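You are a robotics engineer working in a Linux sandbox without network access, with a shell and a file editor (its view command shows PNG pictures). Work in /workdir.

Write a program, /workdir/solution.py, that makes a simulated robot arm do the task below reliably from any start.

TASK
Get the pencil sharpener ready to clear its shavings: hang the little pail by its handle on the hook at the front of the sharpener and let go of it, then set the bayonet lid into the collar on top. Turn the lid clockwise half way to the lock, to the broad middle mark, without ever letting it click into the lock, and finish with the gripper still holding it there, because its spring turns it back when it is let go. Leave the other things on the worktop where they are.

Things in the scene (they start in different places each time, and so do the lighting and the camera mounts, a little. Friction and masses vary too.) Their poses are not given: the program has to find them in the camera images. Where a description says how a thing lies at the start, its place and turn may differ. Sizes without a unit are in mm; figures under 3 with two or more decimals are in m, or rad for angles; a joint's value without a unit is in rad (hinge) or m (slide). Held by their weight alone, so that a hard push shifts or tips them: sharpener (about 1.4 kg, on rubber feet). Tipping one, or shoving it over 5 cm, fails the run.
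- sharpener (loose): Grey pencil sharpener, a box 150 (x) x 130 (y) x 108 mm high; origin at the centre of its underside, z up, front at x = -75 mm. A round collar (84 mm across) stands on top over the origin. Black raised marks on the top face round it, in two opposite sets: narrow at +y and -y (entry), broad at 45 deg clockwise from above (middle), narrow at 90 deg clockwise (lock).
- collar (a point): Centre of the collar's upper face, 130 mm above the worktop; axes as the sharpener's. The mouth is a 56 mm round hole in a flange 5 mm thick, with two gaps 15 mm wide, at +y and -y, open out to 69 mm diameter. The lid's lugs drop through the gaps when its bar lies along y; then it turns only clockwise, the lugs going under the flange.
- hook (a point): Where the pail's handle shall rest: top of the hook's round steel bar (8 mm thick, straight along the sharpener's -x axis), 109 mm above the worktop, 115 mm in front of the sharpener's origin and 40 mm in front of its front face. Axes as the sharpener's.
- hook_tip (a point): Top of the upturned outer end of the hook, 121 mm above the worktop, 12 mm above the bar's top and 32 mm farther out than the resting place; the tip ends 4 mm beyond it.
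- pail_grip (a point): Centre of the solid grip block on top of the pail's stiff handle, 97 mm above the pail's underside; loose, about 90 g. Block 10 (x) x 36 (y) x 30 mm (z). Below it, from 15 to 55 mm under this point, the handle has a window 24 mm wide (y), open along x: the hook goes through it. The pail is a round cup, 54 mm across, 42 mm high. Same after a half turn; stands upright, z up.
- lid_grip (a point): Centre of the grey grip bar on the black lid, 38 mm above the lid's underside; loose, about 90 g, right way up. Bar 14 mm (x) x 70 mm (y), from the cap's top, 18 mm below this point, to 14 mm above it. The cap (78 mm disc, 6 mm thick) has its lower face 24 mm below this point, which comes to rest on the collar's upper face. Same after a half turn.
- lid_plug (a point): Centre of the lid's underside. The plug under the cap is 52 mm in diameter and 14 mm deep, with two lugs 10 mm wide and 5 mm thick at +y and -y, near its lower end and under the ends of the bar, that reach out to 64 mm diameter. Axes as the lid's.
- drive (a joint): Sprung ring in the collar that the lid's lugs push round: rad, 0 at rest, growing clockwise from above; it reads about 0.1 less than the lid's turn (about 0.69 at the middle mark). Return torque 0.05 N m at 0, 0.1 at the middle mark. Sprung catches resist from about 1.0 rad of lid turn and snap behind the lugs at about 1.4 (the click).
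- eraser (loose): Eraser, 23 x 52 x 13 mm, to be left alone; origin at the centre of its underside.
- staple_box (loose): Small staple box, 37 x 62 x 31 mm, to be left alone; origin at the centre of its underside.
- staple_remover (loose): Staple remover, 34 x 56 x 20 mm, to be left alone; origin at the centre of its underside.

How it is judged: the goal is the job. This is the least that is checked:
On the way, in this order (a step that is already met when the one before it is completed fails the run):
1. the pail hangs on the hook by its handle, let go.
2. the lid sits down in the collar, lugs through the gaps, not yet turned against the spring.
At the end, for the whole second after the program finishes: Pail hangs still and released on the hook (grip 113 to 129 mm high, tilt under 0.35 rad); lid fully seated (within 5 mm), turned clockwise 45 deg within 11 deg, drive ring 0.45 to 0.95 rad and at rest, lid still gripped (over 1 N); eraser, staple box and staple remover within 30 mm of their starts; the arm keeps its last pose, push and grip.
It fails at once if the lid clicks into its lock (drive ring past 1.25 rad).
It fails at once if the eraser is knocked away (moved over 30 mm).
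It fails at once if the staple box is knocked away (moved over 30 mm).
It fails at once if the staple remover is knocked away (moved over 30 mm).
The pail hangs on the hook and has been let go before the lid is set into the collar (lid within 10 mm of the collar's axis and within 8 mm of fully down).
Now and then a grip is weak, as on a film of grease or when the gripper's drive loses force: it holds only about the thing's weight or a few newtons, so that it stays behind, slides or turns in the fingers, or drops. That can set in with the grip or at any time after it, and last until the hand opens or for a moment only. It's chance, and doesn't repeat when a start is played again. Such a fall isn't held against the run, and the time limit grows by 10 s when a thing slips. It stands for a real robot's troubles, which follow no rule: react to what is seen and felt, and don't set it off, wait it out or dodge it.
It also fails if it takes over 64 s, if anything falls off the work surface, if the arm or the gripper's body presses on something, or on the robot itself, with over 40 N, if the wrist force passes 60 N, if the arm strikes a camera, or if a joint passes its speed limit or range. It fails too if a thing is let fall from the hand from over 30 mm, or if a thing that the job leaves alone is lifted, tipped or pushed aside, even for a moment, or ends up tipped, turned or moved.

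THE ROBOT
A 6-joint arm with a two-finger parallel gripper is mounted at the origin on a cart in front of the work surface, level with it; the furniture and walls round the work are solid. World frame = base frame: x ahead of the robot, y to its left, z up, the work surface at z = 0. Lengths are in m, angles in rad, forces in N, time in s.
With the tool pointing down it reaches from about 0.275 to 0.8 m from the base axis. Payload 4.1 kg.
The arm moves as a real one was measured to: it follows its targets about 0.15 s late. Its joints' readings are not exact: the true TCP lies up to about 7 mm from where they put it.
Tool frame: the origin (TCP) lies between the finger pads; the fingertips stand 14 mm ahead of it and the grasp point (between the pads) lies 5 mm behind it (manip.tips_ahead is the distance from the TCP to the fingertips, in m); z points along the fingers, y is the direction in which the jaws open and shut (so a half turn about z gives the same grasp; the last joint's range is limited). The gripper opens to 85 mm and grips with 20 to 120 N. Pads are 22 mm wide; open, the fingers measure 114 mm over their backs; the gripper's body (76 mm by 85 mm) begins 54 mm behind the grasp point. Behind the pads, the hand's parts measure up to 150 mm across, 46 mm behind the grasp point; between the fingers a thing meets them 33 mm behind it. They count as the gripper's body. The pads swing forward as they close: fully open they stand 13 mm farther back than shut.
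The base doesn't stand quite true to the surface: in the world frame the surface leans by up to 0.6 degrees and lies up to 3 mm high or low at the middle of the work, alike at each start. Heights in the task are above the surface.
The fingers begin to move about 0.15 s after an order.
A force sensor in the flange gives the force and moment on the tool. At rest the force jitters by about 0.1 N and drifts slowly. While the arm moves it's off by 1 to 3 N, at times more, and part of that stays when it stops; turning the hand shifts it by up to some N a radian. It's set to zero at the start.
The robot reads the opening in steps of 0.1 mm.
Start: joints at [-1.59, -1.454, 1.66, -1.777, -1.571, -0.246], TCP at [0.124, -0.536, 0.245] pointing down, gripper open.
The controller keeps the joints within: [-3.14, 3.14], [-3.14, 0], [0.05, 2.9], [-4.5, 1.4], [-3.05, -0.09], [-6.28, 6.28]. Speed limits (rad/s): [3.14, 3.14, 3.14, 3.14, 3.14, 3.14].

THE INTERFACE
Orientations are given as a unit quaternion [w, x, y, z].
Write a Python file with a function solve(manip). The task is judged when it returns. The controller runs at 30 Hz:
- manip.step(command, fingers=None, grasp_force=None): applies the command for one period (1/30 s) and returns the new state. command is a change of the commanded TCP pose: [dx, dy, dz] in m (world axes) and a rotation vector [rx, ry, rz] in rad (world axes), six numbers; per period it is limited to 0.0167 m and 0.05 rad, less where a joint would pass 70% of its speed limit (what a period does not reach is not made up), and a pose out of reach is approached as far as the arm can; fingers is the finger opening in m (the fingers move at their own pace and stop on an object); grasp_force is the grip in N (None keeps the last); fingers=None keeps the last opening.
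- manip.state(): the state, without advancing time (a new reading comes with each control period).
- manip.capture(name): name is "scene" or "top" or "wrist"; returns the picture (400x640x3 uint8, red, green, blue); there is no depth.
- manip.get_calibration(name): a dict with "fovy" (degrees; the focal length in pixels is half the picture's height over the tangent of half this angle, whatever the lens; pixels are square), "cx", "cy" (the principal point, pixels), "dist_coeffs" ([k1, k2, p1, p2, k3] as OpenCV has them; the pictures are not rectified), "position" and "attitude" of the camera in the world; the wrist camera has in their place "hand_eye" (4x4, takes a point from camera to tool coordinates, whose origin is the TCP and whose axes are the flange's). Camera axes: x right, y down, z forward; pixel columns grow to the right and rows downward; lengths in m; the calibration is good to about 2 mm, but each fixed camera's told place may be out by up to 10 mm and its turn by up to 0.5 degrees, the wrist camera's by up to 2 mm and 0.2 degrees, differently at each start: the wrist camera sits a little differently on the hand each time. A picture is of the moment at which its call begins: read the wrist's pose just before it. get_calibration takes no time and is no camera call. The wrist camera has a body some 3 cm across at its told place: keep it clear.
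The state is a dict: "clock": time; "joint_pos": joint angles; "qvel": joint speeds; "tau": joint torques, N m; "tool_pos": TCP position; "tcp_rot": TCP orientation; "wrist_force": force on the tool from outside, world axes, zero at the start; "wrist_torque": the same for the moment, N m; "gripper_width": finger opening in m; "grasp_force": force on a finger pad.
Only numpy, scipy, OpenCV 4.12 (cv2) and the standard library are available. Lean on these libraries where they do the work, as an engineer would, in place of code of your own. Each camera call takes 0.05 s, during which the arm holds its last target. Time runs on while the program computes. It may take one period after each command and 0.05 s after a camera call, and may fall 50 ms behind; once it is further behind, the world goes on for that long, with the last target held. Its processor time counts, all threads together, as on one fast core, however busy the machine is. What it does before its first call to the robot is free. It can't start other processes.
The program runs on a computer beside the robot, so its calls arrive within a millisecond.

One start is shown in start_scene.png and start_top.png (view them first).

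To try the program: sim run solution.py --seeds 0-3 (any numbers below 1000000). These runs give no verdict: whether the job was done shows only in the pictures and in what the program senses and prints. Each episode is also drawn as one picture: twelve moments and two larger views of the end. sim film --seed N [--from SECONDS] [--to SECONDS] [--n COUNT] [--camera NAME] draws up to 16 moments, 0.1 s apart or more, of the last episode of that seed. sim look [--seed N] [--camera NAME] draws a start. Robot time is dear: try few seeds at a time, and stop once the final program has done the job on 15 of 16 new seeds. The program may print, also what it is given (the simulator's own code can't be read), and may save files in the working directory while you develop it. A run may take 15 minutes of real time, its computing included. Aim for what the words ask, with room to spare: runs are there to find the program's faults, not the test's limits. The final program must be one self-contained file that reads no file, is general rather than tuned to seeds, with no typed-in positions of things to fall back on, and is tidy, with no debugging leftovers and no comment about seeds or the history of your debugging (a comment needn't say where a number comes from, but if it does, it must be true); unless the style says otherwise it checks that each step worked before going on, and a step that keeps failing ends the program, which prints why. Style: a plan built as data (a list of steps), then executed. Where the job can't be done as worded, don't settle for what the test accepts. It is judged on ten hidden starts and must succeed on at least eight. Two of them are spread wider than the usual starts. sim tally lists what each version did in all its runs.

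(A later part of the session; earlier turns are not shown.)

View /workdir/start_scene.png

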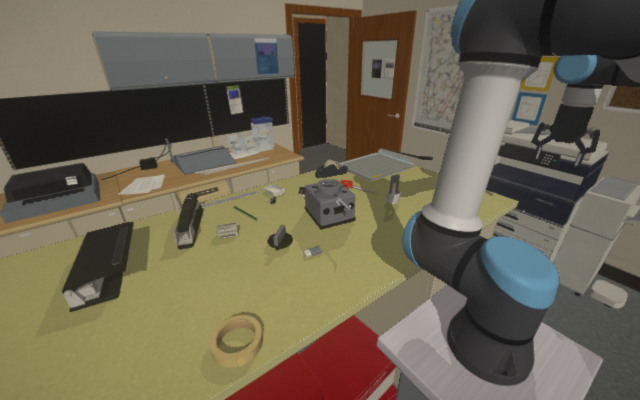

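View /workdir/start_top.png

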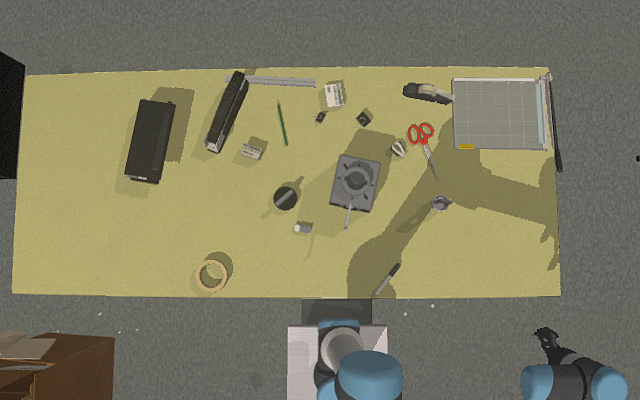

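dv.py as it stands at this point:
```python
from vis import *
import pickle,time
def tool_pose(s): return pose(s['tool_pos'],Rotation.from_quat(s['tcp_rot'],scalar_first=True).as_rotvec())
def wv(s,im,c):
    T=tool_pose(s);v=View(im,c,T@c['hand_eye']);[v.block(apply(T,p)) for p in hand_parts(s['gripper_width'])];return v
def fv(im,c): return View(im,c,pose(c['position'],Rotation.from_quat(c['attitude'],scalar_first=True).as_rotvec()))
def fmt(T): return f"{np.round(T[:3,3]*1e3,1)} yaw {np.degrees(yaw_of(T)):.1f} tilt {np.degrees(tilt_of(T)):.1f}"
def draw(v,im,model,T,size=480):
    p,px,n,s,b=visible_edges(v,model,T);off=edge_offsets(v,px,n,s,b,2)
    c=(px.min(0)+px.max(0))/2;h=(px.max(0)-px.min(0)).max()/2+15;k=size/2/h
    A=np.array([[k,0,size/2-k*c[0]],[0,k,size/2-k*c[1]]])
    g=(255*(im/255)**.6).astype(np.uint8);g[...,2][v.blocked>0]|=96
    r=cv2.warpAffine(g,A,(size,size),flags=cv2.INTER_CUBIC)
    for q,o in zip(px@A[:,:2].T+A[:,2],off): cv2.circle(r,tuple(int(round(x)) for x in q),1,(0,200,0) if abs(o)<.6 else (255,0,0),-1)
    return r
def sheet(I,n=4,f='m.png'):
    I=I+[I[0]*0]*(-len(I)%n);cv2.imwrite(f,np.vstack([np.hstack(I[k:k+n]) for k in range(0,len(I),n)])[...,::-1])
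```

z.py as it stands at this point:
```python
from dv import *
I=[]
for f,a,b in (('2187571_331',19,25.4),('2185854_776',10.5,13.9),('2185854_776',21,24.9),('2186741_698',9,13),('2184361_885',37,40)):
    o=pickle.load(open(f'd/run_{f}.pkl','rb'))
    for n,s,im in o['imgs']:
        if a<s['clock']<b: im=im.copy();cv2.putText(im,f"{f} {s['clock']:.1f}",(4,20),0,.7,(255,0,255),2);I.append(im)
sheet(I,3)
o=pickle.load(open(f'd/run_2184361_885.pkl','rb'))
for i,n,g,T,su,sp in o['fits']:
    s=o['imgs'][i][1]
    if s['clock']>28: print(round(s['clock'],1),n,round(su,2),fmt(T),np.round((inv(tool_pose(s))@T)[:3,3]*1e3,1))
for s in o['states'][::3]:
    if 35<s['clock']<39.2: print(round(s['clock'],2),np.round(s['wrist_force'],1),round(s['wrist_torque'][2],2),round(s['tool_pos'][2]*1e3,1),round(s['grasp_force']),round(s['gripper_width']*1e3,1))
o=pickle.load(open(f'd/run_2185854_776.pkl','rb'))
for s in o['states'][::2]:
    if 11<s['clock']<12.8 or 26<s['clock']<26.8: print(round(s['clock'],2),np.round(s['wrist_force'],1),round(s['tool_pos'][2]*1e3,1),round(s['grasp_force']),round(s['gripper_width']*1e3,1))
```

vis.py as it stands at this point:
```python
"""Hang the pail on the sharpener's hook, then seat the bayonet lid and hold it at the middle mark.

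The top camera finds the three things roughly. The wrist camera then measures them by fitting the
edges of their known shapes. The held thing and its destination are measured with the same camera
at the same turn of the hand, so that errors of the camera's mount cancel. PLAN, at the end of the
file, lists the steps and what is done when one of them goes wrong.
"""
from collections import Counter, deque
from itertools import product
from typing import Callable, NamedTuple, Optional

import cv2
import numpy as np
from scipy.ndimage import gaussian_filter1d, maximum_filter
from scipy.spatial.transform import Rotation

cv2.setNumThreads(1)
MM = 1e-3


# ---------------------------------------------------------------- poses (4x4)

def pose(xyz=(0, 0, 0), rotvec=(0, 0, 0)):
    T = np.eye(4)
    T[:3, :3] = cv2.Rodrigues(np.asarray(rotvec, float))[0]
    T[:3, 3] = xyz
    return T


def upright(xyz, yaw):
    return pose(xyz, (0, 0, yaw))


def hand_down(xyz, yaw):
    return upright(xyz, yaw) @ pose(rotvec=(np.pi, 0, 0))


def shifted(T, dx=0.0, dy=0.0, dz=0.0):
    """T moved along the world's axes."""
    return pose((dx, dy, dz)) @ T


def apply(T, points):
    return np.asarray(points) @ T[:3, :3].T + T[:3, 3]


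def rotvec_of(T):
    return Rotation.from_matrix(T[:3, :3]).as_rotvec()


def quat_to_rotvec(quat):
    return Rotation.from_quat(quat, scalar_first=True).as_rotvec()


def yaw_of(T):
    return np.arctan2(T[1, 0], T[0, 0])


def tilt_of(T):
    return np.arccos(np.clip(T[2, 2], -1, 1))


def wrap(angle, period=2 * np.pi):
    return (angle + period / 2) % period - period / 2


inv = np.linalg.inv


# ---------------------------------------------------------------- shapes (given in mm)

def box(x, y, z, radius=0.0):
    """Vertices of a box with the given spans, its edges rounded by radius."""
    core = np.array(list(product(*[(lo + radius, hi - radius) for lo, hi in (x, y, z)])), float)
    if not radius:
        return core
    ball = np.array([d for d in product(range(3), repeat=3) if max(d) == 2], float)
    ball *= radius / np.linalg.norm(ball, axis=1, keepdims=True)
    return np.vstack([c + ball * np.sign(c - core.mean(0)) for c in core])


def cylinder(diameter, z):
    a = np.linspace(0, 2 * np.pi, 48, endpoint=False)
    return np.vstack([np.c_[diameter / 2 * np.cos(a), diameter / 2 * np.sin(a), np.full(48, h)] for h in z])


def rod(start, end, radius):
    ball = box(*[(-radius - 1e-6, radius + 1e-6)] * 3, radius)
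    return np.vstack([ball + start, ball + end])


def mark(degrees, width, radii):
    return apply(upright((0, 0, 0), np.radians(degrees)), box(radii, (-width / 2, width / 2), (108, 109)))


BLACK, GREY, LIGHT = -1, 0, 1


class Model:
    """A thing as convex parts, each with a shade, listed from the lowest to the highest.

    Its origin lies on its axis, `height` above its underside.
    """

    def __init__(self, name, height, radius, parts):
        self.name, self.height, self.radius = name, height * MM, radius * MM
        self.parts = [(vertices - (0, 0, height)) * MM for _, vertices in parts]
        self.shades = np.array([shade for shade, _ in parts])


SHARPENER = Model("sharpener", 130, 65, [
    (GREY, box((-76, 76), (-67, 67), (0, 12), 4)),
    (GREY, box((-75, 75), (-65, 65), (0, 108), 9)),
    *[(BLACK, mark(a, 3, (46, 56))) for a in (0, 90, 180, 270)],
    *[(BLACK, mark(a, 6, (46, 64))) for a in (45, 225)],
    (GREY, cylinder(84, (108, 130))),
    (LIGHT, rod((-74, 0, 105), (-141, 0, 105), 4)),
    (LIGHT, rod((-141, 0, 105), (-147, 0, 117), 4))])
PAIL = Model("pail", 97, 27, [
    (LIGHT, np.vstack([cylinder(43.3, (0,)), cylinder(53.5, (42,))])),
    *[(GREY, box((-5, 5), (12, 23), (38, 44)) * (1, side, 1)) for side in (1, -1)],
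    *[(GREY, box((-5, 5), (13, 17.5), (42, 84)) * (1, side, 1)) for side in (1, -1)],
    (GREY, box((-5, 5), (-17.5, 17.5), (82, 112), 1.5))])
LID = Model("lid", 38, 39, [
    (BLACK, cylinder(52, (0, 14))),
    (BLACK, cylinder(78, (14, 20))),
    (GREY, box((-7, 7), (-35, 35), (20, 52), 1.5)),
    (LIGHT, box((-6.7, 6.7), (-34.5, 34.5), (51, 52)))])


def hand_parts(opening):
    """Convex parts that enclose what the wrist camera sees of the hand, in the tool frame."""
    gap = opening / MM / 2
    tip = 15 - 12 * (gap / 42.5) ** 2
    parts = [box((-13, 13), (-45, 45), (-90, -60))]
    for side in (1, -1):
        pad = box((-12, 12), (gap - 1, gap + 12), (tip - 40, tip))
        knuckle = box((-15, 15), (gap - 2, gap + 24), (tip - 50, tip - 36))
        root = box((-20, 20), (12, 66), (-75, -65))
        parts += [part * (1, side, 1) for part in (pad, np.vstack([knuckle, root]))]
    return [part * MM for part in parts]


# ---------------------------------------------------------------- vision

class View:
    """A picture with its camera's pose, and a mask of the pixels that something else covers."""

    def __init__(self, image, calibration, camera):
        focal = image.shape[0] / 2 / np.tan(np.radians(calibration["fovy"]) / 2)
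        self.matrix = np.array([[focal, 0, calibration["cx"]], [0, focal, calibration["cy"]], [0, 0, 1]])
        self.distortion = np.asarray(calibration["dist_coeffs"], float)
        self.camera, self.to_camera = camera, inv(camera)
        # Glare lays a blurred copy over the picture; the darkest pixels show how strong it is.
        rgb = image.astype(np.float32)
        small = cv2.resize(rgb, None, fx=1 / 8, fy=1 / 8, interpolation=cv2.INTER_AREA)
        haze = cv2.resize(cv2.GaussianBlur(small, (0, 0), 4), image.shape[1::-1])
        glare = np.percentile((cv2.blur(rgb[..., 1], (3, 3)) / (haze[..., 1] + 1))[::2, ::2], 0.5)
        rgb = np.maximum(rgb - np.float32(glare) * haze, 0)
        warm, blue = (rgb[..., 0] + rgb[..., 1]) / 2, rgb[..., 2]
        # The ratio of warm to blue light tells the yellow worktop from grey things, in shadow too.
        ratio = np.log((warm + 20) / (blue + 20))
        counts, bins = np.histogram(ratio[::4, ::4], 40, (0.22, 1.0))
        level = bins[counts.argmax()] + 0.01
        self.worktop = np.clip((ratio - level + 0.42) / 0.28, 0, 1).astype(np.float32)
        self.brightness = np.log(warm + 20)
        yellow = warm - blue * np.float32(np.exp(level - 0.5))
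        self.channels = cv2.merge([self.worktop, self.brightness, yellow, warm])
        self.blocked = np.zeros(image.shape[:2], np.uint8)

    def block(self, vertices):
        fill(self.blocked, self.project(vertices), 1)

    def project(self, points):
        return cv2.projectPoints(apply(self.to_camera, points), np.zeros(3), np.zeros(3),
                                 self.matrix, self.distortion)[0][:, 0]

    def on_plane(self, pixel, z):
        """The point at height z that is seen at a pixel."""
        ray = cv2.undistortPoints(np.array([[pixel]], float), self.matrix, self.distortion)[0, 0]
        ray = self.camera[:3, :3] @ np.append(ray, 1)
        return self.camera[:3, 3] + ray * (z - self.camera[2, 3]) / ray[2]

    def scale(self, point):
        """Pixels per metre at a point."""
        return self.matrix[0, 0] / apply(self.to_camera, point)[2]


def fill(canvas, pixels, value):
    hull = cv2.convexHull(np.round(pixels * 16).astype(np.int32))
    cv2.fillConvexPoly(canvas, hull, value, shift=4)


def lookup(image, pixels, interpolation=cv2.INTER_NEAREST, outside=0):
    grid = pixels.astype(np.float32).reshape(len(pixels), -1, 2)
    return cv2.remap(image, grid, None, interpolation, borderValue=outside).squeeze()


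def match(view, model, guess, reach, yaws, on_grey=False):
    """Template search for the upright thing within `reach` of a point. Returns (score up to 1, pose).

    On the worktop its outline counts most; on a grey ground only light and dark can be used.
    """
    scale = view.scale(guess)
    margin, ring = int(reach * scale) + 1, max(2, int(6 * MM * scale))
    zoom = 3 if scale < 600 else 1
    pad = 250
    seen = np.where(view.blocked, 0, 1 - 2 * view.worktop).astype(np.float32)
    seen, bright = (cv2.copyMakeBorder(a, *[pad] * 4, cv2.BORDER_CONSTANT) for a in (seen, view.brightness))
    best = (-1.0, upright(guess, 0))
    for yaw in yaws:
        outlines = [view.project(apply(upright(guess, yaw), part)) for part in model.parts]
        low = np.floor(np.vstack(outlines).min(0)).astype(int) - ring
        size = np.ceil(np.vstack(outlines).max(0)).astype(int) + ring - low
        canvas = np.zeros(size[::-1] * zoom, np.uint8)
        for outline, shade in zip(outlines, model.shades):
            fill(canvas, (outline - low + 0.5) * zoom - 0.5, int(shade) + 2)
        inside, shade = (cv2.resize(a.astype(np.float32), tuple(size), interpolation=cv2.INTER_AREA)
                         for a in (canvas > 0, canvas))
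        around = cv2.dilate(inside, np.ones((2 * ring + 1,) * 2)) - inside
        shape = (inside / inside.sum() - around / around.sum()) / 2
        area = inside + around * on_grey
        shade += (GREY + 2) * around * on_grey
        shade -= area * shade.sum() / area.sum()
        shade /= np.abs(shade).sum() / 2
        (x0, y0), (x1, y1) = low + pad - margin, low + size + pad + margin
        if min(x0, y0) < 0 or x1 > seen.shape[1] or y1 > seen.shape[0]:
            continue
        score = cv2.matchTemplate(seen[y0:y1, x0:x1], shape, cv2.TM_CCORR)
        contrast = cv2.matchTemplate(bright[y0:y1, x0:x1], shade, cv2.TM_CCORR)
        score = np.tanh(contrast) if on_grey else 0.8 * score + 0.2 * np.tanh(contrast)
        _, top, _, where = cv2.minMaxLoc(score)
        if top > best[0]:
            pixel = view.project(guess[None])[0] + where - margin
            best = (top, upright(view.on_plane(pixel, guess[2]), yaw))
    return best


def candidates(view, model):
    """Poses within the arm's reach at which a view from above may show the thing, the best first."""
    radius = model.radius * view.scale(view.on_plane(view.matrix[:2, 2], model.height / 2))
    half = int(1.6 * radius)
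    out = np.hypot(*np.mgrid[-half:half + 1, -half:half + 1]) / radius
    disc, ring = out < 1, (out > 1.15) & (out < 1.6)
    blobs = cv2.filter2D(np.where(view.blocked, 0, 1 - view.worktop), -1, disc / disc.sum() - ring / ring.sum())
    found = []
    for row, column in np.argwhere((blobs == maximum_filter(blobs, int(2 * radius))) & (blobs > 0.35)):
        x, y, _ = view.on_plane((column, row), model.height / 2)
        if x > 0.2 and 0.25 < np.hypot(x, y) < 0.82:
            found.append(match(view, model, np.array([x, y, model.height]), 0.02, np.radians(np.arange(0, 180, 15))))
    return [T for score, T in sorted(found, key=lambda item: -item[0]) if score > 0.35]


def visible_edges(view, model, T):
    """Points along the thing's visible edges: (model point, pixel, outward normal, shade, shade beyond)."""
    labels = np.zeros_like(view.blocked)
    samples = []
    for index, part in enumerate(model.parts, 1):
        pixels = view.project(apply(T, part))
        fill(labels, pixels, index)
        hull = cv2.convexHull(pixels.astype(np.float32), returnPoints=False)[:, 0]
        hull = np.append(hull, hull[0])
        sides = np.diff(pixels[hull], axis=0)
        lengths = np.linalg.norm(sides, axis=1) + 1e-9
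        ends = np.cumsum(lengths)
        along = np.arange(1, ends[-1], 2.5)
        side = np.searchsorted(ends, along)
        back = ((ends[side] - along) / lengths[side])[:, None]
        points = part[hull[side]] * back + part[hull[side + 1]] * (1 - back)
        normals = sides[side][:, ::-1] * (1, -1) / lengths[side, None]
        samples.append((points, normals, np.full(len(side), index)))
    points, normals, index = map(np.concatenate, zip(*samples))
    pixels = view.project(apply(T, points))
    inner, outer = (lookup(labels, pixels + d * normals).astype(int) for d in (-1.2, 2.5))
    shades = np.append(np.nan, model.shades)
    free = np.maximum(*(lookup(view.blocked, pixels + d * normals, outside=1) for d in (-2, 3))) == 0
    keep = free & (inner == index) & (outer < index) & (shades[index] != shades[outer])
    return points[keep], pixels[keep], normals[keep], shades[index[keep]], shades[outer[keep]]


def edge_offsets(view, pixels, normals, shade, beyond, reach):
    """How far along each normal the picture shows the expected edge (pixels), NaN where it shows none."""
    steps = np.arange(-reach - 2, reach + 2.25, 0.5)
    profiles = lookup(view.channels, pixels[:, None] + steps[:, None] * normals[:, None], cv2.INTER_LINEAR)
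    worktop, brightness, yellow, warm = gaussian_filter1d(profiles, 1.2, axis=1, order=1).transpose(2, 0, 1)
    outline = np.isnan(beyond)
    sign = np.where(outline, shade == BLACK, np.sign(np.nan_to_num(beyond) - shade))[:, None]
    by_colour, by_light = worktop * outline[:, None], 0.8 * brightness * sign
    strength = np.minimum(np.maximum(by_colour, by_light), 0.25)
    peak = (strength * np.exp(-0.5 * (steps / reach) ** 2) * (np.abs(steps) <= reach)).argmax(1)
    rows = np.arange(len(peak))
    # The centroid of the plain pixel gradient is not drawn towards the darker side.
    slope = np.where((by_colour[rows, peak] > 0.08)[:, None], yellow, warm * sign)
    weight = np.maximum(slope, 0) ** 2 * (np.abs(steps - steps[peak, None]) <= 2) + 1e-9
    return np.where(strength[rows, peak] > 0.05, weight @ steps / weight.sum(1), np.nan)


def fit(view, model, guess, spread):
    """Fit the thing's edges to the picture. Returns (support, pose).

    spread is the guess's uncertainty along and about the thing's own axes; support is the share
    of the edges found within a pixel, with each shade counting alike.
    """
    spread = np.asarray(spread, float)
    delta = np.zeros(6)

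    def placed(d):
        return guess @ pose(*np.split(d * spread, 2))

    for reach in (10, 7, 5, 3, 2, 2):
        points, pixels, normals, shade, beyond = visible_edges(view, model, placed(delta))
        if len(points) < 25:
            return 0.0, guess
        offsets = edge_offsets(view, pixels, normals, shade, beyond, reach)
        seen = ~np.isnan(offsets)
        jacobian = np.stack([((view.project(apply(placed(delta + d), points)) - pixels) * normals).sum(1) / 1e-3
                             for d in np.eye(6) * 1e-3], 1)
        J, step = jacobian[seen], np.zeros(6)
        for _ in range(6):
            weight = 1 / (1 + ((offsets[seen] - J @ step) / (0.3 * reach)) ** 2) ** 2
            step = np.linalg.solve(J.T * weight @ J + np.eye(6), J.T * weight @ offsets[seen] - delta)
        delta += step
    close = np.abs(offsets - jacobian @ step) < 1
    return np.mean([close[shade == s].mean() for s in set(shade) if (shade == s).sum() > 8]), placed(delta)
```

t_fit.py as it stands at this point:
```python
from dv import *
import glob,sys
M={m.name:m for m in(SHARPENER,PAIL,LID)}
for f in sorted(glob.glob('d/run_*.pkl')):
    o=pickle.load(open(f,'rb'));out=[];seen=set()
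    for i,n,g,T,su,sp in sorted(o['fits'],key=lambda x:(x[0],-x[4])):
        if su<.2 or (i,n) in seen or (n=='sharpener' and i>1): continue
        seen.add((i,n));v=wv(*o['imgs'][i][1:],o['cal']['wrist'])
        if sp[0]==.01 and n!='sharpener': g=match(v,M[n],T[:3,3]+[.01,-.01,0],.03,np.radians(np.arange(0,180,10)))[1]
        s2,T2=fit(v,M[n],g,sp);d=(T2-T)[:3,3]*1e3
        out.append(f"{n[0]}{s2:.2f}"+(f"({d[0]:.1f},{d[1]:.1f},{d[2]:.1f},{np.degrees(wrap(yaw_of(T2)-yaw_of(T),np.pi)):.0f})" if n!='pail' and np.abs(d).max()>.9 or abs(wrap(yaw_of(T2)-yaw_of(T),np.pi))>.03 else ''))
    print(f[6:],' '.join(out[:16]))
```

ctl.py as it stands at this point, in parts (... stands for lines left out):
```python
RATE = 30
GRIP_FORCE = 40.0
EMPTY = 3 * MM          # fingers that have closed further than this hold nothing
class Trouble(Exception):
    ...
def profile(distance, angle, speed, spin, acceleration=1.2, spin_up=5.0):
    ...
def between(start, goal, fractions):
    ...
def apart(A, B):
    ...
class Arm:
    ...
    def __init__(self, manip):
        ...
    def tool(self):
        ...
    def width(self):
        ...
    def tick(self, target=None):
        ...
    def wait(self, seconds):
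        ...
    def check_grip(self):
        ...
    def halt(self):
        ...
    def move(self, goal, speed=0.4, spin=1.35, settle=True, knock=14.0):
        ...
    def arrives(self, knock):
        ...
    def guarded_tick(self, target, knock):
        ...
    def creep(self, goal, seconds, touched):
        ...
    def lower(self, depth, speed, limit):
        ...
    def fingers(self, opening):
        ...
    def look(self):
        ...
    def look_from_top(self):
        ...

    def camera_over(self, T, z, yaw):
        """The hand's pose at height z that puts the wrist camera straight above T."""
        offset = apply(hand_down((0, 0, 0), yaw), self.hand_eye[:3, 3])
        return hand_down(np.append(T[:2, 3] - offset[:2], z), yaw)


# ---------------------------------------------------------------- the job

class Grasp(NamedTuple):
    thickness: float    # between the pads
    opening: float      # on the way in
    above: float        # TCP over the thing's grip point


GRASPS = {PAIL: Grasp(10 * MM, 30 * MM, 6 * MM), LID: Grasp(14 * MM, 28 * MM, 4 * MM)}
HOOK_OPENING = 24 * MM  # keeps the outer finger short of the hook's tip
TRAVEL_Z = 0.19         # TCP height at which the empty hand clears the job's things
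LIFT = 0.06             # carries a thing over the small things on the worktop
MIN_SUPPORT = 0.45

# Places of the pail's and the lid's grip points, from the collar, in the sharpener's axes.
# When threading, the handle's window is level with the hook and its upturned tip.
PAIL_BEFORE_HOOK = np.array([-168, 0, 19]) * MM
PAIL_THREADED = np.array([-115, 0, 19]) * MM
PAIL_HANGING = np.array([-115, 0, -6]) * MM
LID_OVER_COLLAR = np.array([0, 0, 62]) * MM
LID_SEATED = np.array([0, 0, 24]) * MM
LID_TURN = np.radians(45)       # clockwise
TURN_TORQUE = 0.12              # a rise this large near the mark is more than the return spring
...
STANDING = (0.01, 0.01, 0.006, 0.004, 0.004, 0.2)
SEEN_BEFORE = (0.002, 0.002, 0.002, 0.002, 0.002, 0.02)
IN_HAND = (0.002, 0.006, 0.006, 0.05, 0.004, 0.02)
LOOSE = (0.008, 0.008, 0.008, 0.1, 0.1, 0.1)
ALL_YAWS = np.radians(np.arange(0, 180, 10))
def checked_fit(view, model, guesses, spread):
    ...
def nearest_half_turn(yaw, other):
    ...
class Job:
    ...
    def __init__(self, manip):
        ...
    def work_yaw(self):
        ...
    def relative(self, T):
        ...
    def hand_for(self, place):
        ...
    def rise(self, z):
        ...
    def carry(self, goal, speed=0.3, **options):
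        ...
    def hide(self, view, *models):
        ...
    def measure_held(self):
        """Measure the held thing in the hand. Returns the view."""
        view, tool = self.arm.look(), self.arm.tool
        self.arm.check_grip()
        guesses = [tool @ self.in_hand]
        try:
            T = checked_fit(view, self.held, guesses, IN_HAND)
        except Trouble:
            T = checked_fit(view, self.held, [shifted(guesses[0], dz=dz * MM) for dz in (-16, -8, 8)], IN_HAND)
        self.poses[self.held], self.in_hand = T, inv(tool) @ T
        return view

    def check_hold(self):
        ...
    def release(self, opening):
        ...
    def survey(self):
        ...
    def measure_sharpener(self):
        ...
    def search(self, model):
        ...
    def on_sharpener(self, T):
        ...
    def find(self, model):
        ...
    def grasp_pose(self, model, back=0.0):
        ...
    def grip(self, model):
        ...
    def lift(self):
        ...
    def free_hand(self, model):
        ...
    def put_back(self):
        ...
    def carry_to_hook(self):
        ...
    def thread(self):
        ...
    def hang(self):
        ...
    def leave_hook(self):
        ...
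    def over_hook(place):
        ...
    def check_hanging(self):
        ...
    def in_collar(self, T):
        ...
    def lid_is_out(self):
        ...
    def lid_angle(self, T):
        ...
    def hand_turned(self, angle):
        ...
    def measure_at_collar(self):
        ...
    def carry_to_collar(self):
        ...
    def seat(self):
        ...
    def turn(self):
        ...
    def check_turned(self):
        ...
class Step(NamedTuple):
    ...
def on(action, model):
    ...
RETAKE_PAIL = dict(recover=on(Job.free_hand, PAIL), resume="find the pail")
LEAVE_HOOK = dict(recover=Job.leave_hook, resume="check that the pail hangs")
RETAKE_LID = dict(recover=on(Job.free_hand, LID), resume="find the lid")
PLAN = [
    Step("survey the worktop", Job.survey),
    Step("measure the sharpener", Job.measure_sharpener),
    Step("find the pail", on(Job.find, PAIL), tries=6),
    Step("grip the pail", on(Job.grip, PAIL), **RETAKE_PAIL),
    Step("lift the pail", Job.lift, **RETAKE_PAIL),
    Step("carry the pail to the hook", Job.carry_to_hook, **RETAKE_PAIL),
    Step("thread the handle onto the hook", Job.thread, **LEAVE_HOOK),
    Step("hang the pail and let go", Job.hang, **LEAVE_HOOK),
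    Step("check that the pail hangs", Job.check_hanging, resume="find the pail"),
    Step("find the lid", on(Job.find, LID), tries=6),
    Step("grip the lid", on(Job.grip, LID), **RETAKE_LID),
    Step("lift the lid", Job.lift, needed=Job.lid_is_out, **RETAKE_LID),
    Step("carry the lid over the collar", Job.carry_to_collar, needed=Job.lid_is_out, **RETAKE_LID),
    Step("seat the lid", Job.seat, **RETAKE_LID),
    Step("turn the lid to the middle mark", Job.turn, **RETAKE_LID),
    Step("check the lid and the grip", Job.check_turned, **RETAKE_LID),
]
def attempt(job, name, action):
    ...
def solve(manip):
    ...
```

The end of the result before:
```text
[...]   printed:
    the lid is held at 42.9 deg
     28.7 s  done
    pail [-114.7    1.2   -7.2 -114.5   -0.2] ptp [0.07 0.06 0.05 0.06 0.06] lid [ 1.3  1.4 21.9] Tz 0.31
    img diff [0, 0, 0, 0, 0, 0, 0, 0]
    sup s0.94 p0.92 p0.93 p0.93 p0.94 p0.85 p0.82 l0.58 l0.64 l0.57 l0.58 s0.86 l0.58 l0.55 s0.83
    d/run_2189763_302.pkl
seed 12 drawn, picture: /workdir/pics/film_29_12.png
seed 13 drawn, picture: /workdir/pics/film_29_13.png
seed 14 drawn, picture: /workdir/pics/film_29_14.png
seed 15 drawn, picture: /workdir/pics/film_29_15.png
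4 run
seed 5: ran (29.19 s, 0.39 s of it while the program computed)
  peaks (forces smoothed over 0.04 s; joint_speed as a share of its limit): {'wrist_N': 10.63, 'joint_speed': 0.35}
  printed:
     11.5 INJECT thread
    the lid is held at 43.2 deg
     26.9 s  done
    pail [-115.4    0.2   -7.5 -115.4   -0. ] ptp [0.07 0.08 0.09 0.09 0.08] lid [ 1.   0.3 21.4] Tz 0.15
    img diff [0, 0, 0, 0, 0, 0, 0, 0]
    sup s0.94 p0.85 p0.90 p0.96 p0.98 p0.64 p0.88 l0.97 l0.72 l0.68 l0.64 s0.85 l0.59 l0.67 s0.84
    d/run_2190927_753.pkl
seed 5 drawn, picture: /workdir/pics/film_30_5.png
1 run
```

```bash
cd /workdir; python3 - <<'E'
s=open('vis.py').read()
s=s.replace('''    close = np.abs(offsets - jacobian @ step) < 1
    return np.mean([close[shade == s].mean() for s in set(shade) if (shade == s).sum() > 8]), placed(delta)''','''    return np.mean(np.abs(offsets - jacobian @ step) < 1), placed(delta)''')
s=s.replace("of the edges found within a pixel, with each shade counting alike.","of its edges that are found within a pixel.")
open('vis.py','w').write(s)
E
python3 t_fit.py; cat > z.py <<'E'
from dv import *
import glob
M={m.name:m for m in(SHARPENER,PAIL,LID)};rng=np.random.default_rng(0);R={'pail':[],'lid':[]}
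IN_HAND = (0.002, 0.006, 0.006, 0.05, 0.004, 0.02)
for f in sorted(glob.glob('d/run_*.pkl'))[-16:]:
    o=pickle.load(open(f,'rb'))
    S=o['states'];F=np.array([s['wrist_force'][2] for s in S]);print(f,[(round(S[i]['clock'],1),round(F[i]),round(S[i]['gripper_width']*1e3)) for i in range(1,len(F)-1) if F[i]>6 and F[i]>=F[i-1] and F[i]>F[i+1]])
    for i,n,g,T,su,sp in o['fits']:
        if sp!=IN_HAND or su<.5: continue
        v=wv(*o['imgs'][i][1:],o['cal']['wrist'])
        for k in range(3):
            d=np.array([0,rng.uniform(-4,4),rng.uniform(-3,18)])*1e-3;a=rng.normal()*.08
            G=T@pose(d,(a,0,0));s2,T2=fit(v,M[n],G,sp)
            if s2<.5: s2,T2=max((fit(v,M[n],shifted(G,dz=z*1e-3),sp) for z in(-16,-8,8)),key=lambda r:r[0])
            R[n].append((s2,np.linalg.norm((T2-T)[:3,3])*1e3,np.degrees(np.linalg.norm(rotvec_of(T2@inv(T)))),np.linalg.norm((T2-G)[:3,3])*1e3,np.degrees(np.linalg.norm(rotvec_of(T2@inv(G))))))
np.set_printoptions(suppress=True,precision=2)
for n,r in R.items():
    r=np.array(r);bad=(r[:,1]>2)|(r[:,2]>2);print(n,len(r),'good min sup',np.sort(r[~bad,0])[:5],'bad',bad.sum(),'bad & accepted');print(r[bad&(r[:,0]>.45)&(r[:,3]<6)&(r[:,4]<5.7)])
E
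python3 z.py
```

```text
2161427_910.pkl s0.92 p0.90 p0.89 p0.94 p0.95 p0.81 p0.85
2161578_127.pkl s0.94 p0.95 p0.97 p0.97 p0.99 p0.82 p0.87 l0.94 l0.83 l0.88 l0.86 l0.87 l0.87
2163283_638.pkl s0.92 p0.87 p0.99 p0.96 p0.97 p0.80 p0.90 l0.83 l0.81 l0.85 l0.84 l0.83 l0.84
2163301_910.pkl s0.93 p0.90 p0.89 p0.94 p0.96 p0.79 p0.81 l0.94 l0.88 l0.91 l0.90 l0.93 l0.91
2163312_888.pkl s0.93 p0.91 p0.96 p0.95 p0.96 p0.82 p0.86 l0.96(0.0,0.0,-0.1,2) l0.83 l0.85 l0.86 l0.89 l0.85
2165088_638.pkl s0.92 p0.88 p0.98 p0.96 p0.97 p0.81 p0.88 l0.83 l0.81 l0.81 l0.83 l0.83
2168610_786.pkl s0.95
2168821_890.pkl s0.94 p1.00 p0.99 p0.98 p0.95 p0.84 p0.88 l0.79 l0.81 l0.73 l0.84 l0.87 l0.86
2168826_211.pkl s0.95 p0.95 p0.97 p0.97 p0.97 p0.82 p0.83 l0.84 l0.79 l0.79 l0.77 l0.83 l0.78
2169321_511.pkl s0.94 p0.88 p0.90 p0.99 p0.98 p0.82 p0.86 l0.90 l0.94 l0.92 l0.90 l0.90 l0.89
2169447_753.pkl s0.94 p0.86 p0.90 p0.98 p1.00 p0.85 p0.85 l0.91 l0.84 l0.80 l0.91 l0.84 l0.77 l0.76 l0.91 l0.83
2169694_885.pkl s0.93 p0.86 p0.88 p0.89 p0.96 p0.83 p0.82 l0.87(-0.1,0.4,-1.0,1) l0.76 l0.78 l0.90(0.1,0.5,-1.0,1) l0.78 l0.79 l0.88(0.2,0.5,-1.1,2) l0.76 l0.77
2177304_786.pkl s0.94 p0.93 p0.92 p0.94 p0.92 p0.81 p0.87 l1.00 l0.96 l0.88 l0.80 l0.83 l0.93
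2177994_885.pkl s0.94 p0.86 p0.87 p0.86 p0.87 p0.87 p0.85 p0.88 p0.85
2178637_776.pkl s0.94 p0.88 p0.92 p0.94 p0.93 p0.94 p0.93 p0.91 p0.93
2179710_394.pkl s0.94 p0.91 p0.95 p0.97 p0.84 p0.72 p0.80 l0.99 l0.95 l0.92 l0.89 l0.86 l0.87
2180555_417.pkl s0.93 p0.98 p0.99 p0.97 p0.95 p0.82 p0.91 l0.89 l0.88 l0.81 l0.82 l0.86 l0.88
2181462_879.pkl s0.95 p0.99 p0.95 p0.96 p0.96 p0.82 p0.86 l0.88 l0.87 l0.83 l0.78 l0.79 l0.80
2182173_795.pkl s0.94 p0.87 p0.89 p0.88 p0.96 p0.81 p0.85 l0.97 l0.88 l0.89 l0.83 l0.86 l0.85
2184361_885.pkl s0.94 p0.85 p0.87 p0.89 p0.85 p0.95 p0.93 p0.82 p0.84 l0.88 l0.77 l0.79 l0.76 l0.82 l0.80 l0.82
2185854_776.pkl s0.94 p0.89 p0.92 p0.98 p0.94 p0.79 p0.81 l0.86 l0.91 l0.90 l0.86 l0.86 l0.82 l0.78 l0.82 l0.78
2186741_698.pkl s0.94 p0.91 p0.94 p0.95 p0.90 p0.93 p0.95 p0.95 p0.79 p0.81 l0.99 l0.89 l0.81 l0.92 l0.94 l0.94
2187571_331.pkl s0.95 p0.91 p0.92 p0.95 p0.93 p0.80 p0.89 l0.90 l0.97 l0.88 l0.20(0.6,-0.0,1.5,1) l0.19(2.9,-4.0,1.6,-4) l0.18(-2.2,-0.8,0.6,-0) l0.20(0.2,-0.3,2.5,3) l0.21(-1.3,-0.7,-0.2,5)
2189624_258.pkl s0.94 p0.96 p0.99 p0.99 p0.96 p0.83 p0.87 l0.94 l0.89 l0.86 l0.82 l0.81 l0.84
2189679_356.pkl s0.93 p0.97 p0.98 p0.98 p0.93 p0.81 p0.89 l0.94 l0.78 l0.81 l0.81 l0.87 l0.90
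2189763_302.pkl s0.93 p0.92 p0.93 p0.94 p0.93 p0.82 p0.82 l0.71 l0.76 l0.73 l0.73 l0.73 l0.72
2189976_756.pkl s0.92 p0.78 p0.87 p0.85 p0.91 p0.90 p0.90 p0.75 p0.82 l0.82 l0.81 l0.85 l0.85 l0.91 l0.86
2190927_753.pkl s0.94 p0.86 p0.90 p0.97 p0.97 p0.65 p0.88 l0.93 l0.82 l0.80 l0.77 l0.74 l0.78
d/run_2177304_786.pkl [(12.5, 6, 9), (23.9, 11, 13)]
d/run_2177994_885.pkl [(7.1, 14, 9), (8.1, 12, 9), (12.3, 16, 9), (13.3, 12, 9), (17.5, 16, 9), (18.5, 12, 9), (22.7, 16, 9)]
d/run_2178637_776.pkl [(6.8, 14, 9), (7.8, 11, 9), (11.9, 15, 9), (12.9, 11, 9), (17.0, 14, 9), (18.0, 10, 9), (22.1, 12, 9)]
d/run_2179710_394.pkl [(24.7, 6, 14), (24.7, 6, 14), (24.8, 6, 14), (25.0, 6, 14), (25.1, 6, 14), (25.2, 6, 14)]
d/run_2180555_417.pkl [(7.1, 7, 9)]
d/run_2181462_879.pkl [(23.4, 11, 13)]
d/run_2182173_795.pkl [(23.4, 10, 13)]
d/run_2184361_885.pkl [(7.2, 14, 9), (8.2, 15, 8), (12.3, 16, 9), (28.7, 13, 13), (44.7, 10, 13)]
d/run_2185854_776.pkl [(6.9, 15, 9), (11.7, 26, 8), (11.9, 9, 8), (12.2, 15, 8), (12.6, 6, 8), (35.4, 11, 13)]
d/run_2186741_698.pkl [(30.9, 11, 13)]
d/run_2187571_331.pkl [(6.8, 15, 9)]
d/run_2189624_258.pkl [(14.6, 6, 9), (25.4, 15, 13)]
d/run_2189679_356.pkl [(6.9, 11, 9), (13.7, 7, 9), (24.4, 15, 13)]
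d/run_2189763_302.pkl [(14.3, 7, 9), (24.9, 16, 13)]
d/run_2189976_756.pkl [(20.3, 7, 9), (31.6, 15, 13)]
d/run_2190927_753.pkl [(12.1, 10, 7), (23.0, 12, 13)]
pail 129 good min sup [0.74 0.75 0.75 0.75 0.79] bad 7 bad & accepted
[[ 0.63 15.88  4.37  5.08  0.4 ]
 [ 0.61 14.66  4.2   4.42  4.27]]
lid 168 good min sup [0.72 0.72 0.72 0.73 0.73] bad 23 bad & accepted
[[ 0.69  7.07 16.09  5.2   5.66]
 [ 0.8   0.67  2.01  4.6   1.1 ]
 [ 0.68  1.94  5.42  0.95  1.02]]
```

```bash
cd /workdir; python3 - <<'E'
s=open('ctl.py').read()
a=s.index("        guesses = [tool @ self.in_hand]\n");b=s.index("        self.poses[self.held], self.in_hand = T")
s=s[:a]+'''        guesses = [shifted(tool @ self.in_hand, dz=slide * MM) for slide in (0, -8, -16, 8)]
        T = checked_fit(view, self.held, guesses, IN_HAND)
'''+s[b:]
s=s.replace("MIN_SUPPORT = 0.45","MIN_SUPPORT = 0.5       # share of a thing's edges that a picture must confirm")
s=s.replace("# ---------------------------------------------------------------- the job","# ---------------------------------------------------------------- the job")
open('ctl.py','w').write(s)
E
cat vis.py ctl.py > solution.py; python3 -m pyflakes solution.py 2>&1 | head; cat solution.py | sed -n 1,290p
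```

```bash
cd /workdir; sim run solution.py --seeds 1000-1007
```

```text
"""Hang the pail on the sharpener's hook, then seat the bayonet lid and hold it at the middle mark.

The top camera finds the three things roughly. The wrist camera then measures them by fitting the
edges of their known shapes. The held thing and its destination are measured with the same camera
at the same turn of the hand, so that errors of the camera's mount cancel. PLAN, at the end of the
file, lists the steps and what is done when one of them goes wrong.
"""
from collections import Counter, deque
from itertools import product
from typing import Callable, NamedTuple, Optional

import cv2
import numpy as np
from scipy.ndimage import gaussian_filter1d, maximum_filter
from scipy.spatial.transform import Rotation

cv2.setNumThreads(1)
MM = 1e-3


# ---------------------------------------------------------------- poses (4x4)

def pose(xyz=(0, 0, 0), rotvec=(0, 0, 0)):
    T = np.eye(4)
    T[:3, :3] = cv2.Rodrigues(np.asarray(rotvec, float))[0]
    T[:3, 3] = xyz
    return T


def upright(xyz, yaw):
    return pose(xyz, (0, 0, yaw))


def hand_down(xyz, yaw):
    return upright(xyz, yaw) @ pose(rotvec=(np.pi, 0, 0))


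def shifted(T, dx=0.0, dy=0.0, dz=0.0):
    """T moved along the world's axes."""
    return pose((dx, dy, dz)) @ T


def apply(T, points):
    return np.asarray(points) @ T[:3, :3].T + T[:3, 3]


def rotvec_of(T):
    return Rotation.from_matrix(T[:3, :3]).as_rotvec()


def quat_to_rotvec(quat):
    return Rotation.from_quat(quat, scalar_first=True).as_rotvec()


def yaw_of(T):
    return np.arctan2(T[1, 0], T[0, 0])


def tilt_of(T):
    return np.arccos(np.clip(T[2, 2], -1, 1))


def wrap(angle, period=2 * np.pi):
    return (angle + period / 2) % period - period / 2


inv = np.linalg.inv


# ---------------------------------------------------------------- shapes (given in mm)

def box(x, y, z, radius=0.0):
    """Vertices of a box with the given spans, its edges rounded by radius."""
    core = np.array(list(product(*[(lo + radius, hi - radius) for lo, hi in (x, y, z)])), float)
    if not radius:
        return core
    ball = np.array([d for d in product(range(3), repeat=3) if max(d) == 2], float)
    ball *= radius / np.linalg.norm(ball, axis=1, keepdims=True)
    return np.vstack([c + ball * np.sign(c - core.mean(0)) for c in core])


def cylinder(diameter, z):
    a = np.linspace(0, 2 * np.pi, 48, endpoint=False)
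    return np.vstack([np.c_[diameter / 2 * np.cos(a), diameter / 2 * np.sin(a), np.full(48, h)] for h in z])


def rod(start, end, radius):
    ball = box(*[(-radius - 1e-6, radius + 1e-6)] * 3, radius)
    return np.vstack([ball + start, ball + end])


def mark(degrees, width, radii):
    return apply(upright((0, 0, 0), np.radians(degrees)), box(radii, (-width / 2, width / 2), (108, 109)))


BLACK, GREY, LIGHT = -1, 0, 1


class Model:
    """A thing as convex parts, each with a shade, listed from the lowest to the highest.

    Its origin lies on its axis, `height` above its underside.
    """

    def __init__(self, name, height, radius, parts):
        self.name, self.height, self.radius = name, height * MM, radius * MM
        self.parts = [(vertices - (0, 0, height)) * MM for _, vertices in parts]
        self.shades = np.array([shade for shade, _ in parts])


SHARPENER = Model("sharpener", 130, 65, [
    (GREY, box((-76, 76), (-67, 67), (0, 12), 4)),
    (GREY, box((-75, 75), (-65, 65), (0, 108), 9)),
    *[(BLACK, mark(a, 3, (46, 56))) for a in (0, 90, 180, 270)],
    *[(BLACK, mark(a, 6, (46, 64))) for a in (45, 225)],
    (GREY, cylinder(84, (108, 130))),
    (LIGHT, rod((-74, 0, 105), (-141, 0, 105), 4)),
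    (LIGHT, rod((-141, 0, 105), (-147, 0, 117), 4))])
PAIL = Model("pail", 97, 27, [
    (LIGHT, np.vstack([cylinder(43.3, (0,)), cylinder(53.5, (42,))])),
    *[(GREY, box((-5, 5), (12, 23), (38, 44)) * (1, side, 1)) for side in (1, -1)],
    *[(GREY, box((-5, 5), (13, 17.5), (42, 84)) * (1, side, 1)) for side in (1, -1)],
    (GREY, box((-5, 5), (-17.5, 17.5), (82, 112), 1.5))])
LID = Model("lid", 38, 39, [
    (BLACK, cylinder(52, (0, 14))),
    (BLACK, cylinder(78, (14, 20))),
    (GREY, box((-7, 7), (-35, 35), (20, 52), 1.5)),
    (LIGHT, box((-6.7, 6.7), (-34.5, 34.5), (51, 52)))])


def hand_parts(opening):
    """Convex parts that enclose what the wrist camera sees of the hand, in the tool frame."""
    gap = opening / MM / 2
    tip = 15 - 12 * (gap / 42.5) ** 2
    parts = [box((-13, 13), (-45, 45), (-90, -60))]
    for side in (1, -1):
        pad = box((-12, 12), (gap - 1, gap + 12), (tip - 40, tip))
        knuckle = box((-15, 15), (gap - 2, gap + 24), (tip - 50, tip - 36))
        root = box((-20, 20), (12, 66), (-75, -65))
        parts += [part * (1, side, 1) for part in (pad, np.vstack([knuckle, root]))]
    return [part * MM for part in parts]


# ---------------------------------------------------------------- vision

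class View:
    """A picture with its camera's pose, and a mask of the pixels that something else covers."""

    def __init__(self, image, calibration, camera):
        focal = image.shape[0] / 2 / np.tan(np.radians(calibration["fovy"]) / 2)
        self.matrix = np.array([[focal, 0, calibration["cx"]], [0, focal, calibration["cy"]], [0, 0, 1]])
        self.distortion = np.asarray(calibration["dist_coeffs"], float)
        self.camera, self.to_camera = camera, inv(camera)
        # Glare lays a blurred copy over the picture; the darkest pixels show how strong it is.
        rgb = image.astype(np.float32)
        small = cv2.resize(rgb, None, fx=1 / 8, fy=1 / 8, interpolation=cv2.INTER_AREA)
        haze = cv2.resize(cv2.GaussianBlur(small, (0, 0), 4), image.shape[1::-1])
        glare = np.percentile((cv2.blur(rgb[..., 1], (3, 3)) / (haze[..., 1] + 1))[::2, ::2], 0.5)
        rgb = np.maximum(rgb - np.float32(glare) * haze, 0)
        warm, blue = (rgb[..., 0] + rgb[..., 1]) / 2, rgb[..., 2]
        # The ratio of warm to blue light tells the yellow worktop from grey things, in shadow too.
        ratio = np.log((warm + 20) / (blue + 20))
        counts, bins = np.histogram(ratio[::4, ::4], 40, (0.22, 1.0))
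        level = bins[counts.argmax()] + 0.01
        self.worktop = np.clip((ratio - level + 0.42) / 0.28, 0, 1).astype(np.float32)
        self.brightness = np.log(warm + 20)
        yellow = warm - blue * np.float32(np.exp(level - 0.5))
        self.channels = cv2.merge([self.worktop, self.brightness, yellow, warm])
        self.blocked = np.zeros(image.shape[:2], np.uint8)

    def block(self, vertices):
        fill(self.blocked, self.project(vertices), 1)

    def project(self, points):
        return cv2.projectPoints(apply(self.to_camera, points), np.zeros(3), np.zeros(3),
                                 self.matrix, self.distortion)[0][:, 0]

    def on_plane(self, pixel, z):
        """The point at height z that is seen at a pixel."""
        ray = cv2.undistortPoints(np.array([[pixel]], float), self.matrix, self.distortion)[0, 0]
        ray = self.camera[:3, :3] @ np.append(ray, 1)
        return self.camera[:3, 3] + ray * (z - self.camera[2, 3]) / ray[2]

    def scale(self, point):
        """Pixels per metre at a point."""
        return self.matrix[0, 0] / apply(self.to_camera, point)[2]


def fill(canvas, pixels, value):
    hull = cv2.convexHull(np.round(pixels * 16).astype(np.int32))
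    cv2.fillConvexPoly(canvas, hull, value, shift=4)


def lookup(image, pixels, interpolation=cv2.INTER_NEAREST, outside=0):
    grid = pixels.astype(np.float32).reshape(len(pixels), -1, 2)
    return cv2.remap(image, grid, None, interpolation, borderValue=outside).squeeze()


def match(view, model, guess, reach, yaws, on_grey=False):
    """Template search for the upright thing within `reach` of a point. Returns (score up to 1, pose).

    On the worktop its outline counts most; on a grey ground only light and dark can be used.
    """
    scale = view.scale(guess)
    margin, ring = int(reach * scale) + 1, max(2, int(6 * MM * scale))
    zoom = 3 if scale < 600 else 1
    pad = 250
    seen = np.where(view.blocked, 0, 1 - 2 * view.worktop).astype(np.float32)
    seen, bright = (cv2.copyMakeBorder(a, *[pad] * 4, cv2.BORDER_CONSTANT) for a in (seen, view.brightness))
    best = (-1.0, upright(guess, 0))
    for yaw in yaws:
        outlines = [view.project(apply(upright(guess, yaw), part)) for part in model.parts]
        low = np.floor(np.vstack(outlines).min(0)).astype(int) - ring
        size = np.ceil(np.vstack(outlines).max(0)).astype(int) + ring - low
        canvas = np.zeros(size[::-1] * zoom, np.uint8)
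        for outline, shade in zip(outlines, model.shades):
            fill(canvas, (outline - low + 0.5) * zoom - 0.5, int(shade) + 2)
        inside, shade = (cv2.resize(a.astype(np.float32), tuple(size), interpolation=cv2.INTER_AREA)
                         for a in (canvas > 0, canvas))
        around = cv2.dilate(inside, np.ones((2 * ring + 1,) * 2)) - inside
        shape = (inside / inside.sum() - around / around.sum()) / 2
        area = inside + around * on_grey
        shade += (GREY + 2) * around * on_grey
        shade -= area * shade.sum() / area.sum()
        shade /= np.abs(shade).sum() / 2
        (x0, y0), (x1, y1) = low + pad - margin, low + size + pad + margin
        if min(x0, y0) < 0 or x1 > seen.shape[1] or y1 > seen.shape[0]:
            continue
        score = cv2.matchTemplate(seen[y0:y1, x0:x1], shape, cv2.TM_CCORR)
        contrast = cv2.matchTemplate(bright[y0:y1, x0:x1], shade, cv2.TM_CCORR)
        score = np.tanh(contrast) if on_grey else 0.8 * score + 0.2 * np.tanh(contrast)
        _, top, _, where = cv2.minMaxLoc(score)
        if top > best[0]:
            pixel = view.project(guess[None])[0] + where - margin
            best = (top, upright(view.on_plane(pixel, guess[2]), yaw))
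    return best


def candidates(view, model):
    """Poses within the arm's reach at which a view from above may show the thing, the best first."""
    radius = model.radius * view.scale(view.on_plane(view.matrix[:2, 2], model.height / 2))
    half = int(1.6 * radius)
    out = np.hypot(*np.mgrid[-half:half + 1, -half:half + 1]) / radius
    disc, ring = out < 1, (out > 1.15) & (out < 1.6)
    blobs = cv2.filter2D(np.where(view.blocked, 0, 1 - view.worktop), -1, disc / disc.sum() - ring / ring.sum())
    found = []
    for row, column in np.argwhere((blobs == maximum_filter(blobs, int(2 * radius))) & (blobs > 0.35)):
        x, y, _ = view.on_plane((column, row), model.height / 2)
        if x > 0.2 and 0.25 < np.hypot(x, y) < 0.82:
            found.append(match(view, model, np.array([x, y, model.height]), 0.02, np.radians(np.arange(0, 180, 15))))
    return [T for score, T in sorted(found, key=lambda item: -item[0]) if score > 0.35]


def visible_edges(view, model, T):
    """Points along the thing's visible edges: (model point, pixel, outward normal, shade, shade beyond)."""
    labels = np.zeros_like(view.blocked)
    samples = []
    for index, part in enumerate(model.parts, 1):
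        pixels = view.project(apply(T, part))
        fill(labels, pixels, index)
        hull = cv2.convexHull(pixels.astype(np.float32), returnPoints=False)[:, 0]
        hull = np.append(hull, hull[0])
        sides = np.diff(pixels[hull], axis=0)
        lengths = np.linalg.norm(sides, axis=1) + 1e-9
        ends = np.cumsum(lengths)
        along = np.arange(1, ends[-1], 2.5)
        side = np.searchsorted(ends, along)
        back = ((ends[side] - along) / lengths[side])[:, None]
        points = part[hull[side]] * back + part[hull[side + 1]] * (1 - back)
        normals = sides[side][:, ::-1] * (1, -1) / lengths[side, None]
        samples.append((points, normals, np.full(len(side), index)))
    points, normals, index = map(np.concatenate, zip(*samples))
    pixels = view.project(apply(T, points))
    inner, outer = (lookup(labels, pixels + d * normals).astype(int) for d in (-1.2, 2.5))
    shades = np.append(np.nan, model.shades)
    free = np.maximum(*(lookup(view.blocked, pixels + d * normals, outside=1) for d in (-2, 3))) == 0
    keep = free & (inner == index) & (outer < index) & (shades[index] != shades[outer])
    return points[keep], pixels[keep], normals[keep], shades[index[keep]], shades[outer[keep]]


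def edge_offsets(view, pixels, normals, shade, beyond, reach):
    """How far along each normal the picture shows the expected edge (pixels), NaN where it shows none."""
    steps = np.arange(-reach - 2, reach + 2.25, 0.5)
    profiles = lookup(view.channels, pixels[:, None] + steps[:, None] * normals[:, None], cv2.INTER_LINEAR)
    worktop, brightness, yellow, warm = gaussian_filter1d(profiles, 1.2, axis=1, order=1).transpose(2, 0, 1)
    outline = np.isnan(beyond)
    sign = np.where(outline, shade == BLACK, np.sign(np.nan_to_num(beyond) - shade))[:, None]
    by_colour, by_light = worktop * outline[:, None], 0.8 * brightness * sign
    strength = np.minimum(np.maximum(by_colour, by_light), 0.25)
    peak = (strength * np.exp(-0.5 * (steps / reach) ** 2) * (np.abs(steps) <= reach)).argmax(1)
```

```text
seed 1000: ran (29.18 s, 1.18 s of it while the program computed)
  peaks (forces smoothed over 0.04 s; joint_speed as a share of its limit): {'wrist_N': 11.84, 'joint_speed': 0.37}
  printed:
    the lid is held at 43.3 deg
     27.9 s  done
seed 1001: ran (29.88 s, 1.15 s of it while the program computed)
  peaks (forces smoothed over 0.04 s; joint_speed as a share of its limit): {'wrist_N': 10.44, 'joint_speed': 0.61}
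  printed:
    the lid is held at 43.4 deg
     28.6 s  done
seed 1002: ran (30.72 s, 0.79 s of it while the program computed)
  peaks (forces smoothed over 0.04 s; joint_speed as a share of its limit): {'wrist_N': 9.2, 'joint_speed': 0.57}
  printed:
    the lid is held at 43.6 deg
     29.4 s  done
seed 1003: ran (29.97 s, 0.94 s of it while the program computed)
  peaks (forces smoothed over 0.04 s; joint_speed as a share of its limit): {'wrist_N': 8.92, 'joint_speed': 0.6}
  printed:
    the lid is held at 43.9 deg
     28.7 s  done
seed 1004: ran (35.81 s, 0.92 s of it while the program computed)
  peaks (forces smoothed over 0.04 s; joint_speed as a share of its limit): {'wrist_N': 8.64, 'joint_speed': 0.49}
  printed:
      7.2 s  lift the pail: the grip is weak (8.7 N at 9.8 mm)
      7.2 s  recover: the hand has come empty
    the lid is held at 43.2 deg
     34.5 s  done
seed 1005: ran (30.58 s, 0.85 s of it while the program computed)
  peaks (forces smoothed over 0.04 s; joint_speed as a share of its limit): {'wrist_N': 9.64, 'joint_speed': 0.63}
  printed:
    the lid is held at 43.4 deg
     29.3 s  done
seed 1006: ran (30.23 s, 0.9 s of it while the program computed)
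  peaks (forces smoothed over 0.04 s; joint_speed as a share of its limit): {'wrist_N': 9.86, 'joint_speed': 0.36}
  printed:
    the lid is held at 43.2 deg
     28.9 s  done
seed 1007: ran (30.04 s, 0.71 s of it while the program computed)
  peaks (forces smoothed over 0.04 s; joint_speed as a share of its limit): {'wrist_N': 9.62, 'joint_speed': 0.64}
  printed:
    the lid is held at 43.7 deg
     28.7 s  done
seed 1000 drawn, picture: /workdir/pics/film_38_1000.png
seed 1001 drawn, picture: /workdir/pics/film_38_1001.png
seed 1002 drawn, picture: /workdir/pics/film_38_1002.png
seed 1003 drawn, picture: /workdir/pics/film_38_1003.png
seed 1004 drawn, picture: /workdir/pics/film_38_1004.png
seed 1005 drawn, picture: /workdir/pics/film_38_1005.png
seed 1006 drawn, picture: /workdir/pics/film_38_1006.png
seed 1007 drawn, picture: /workdir/pics/film_38_1007.png
8 run
```

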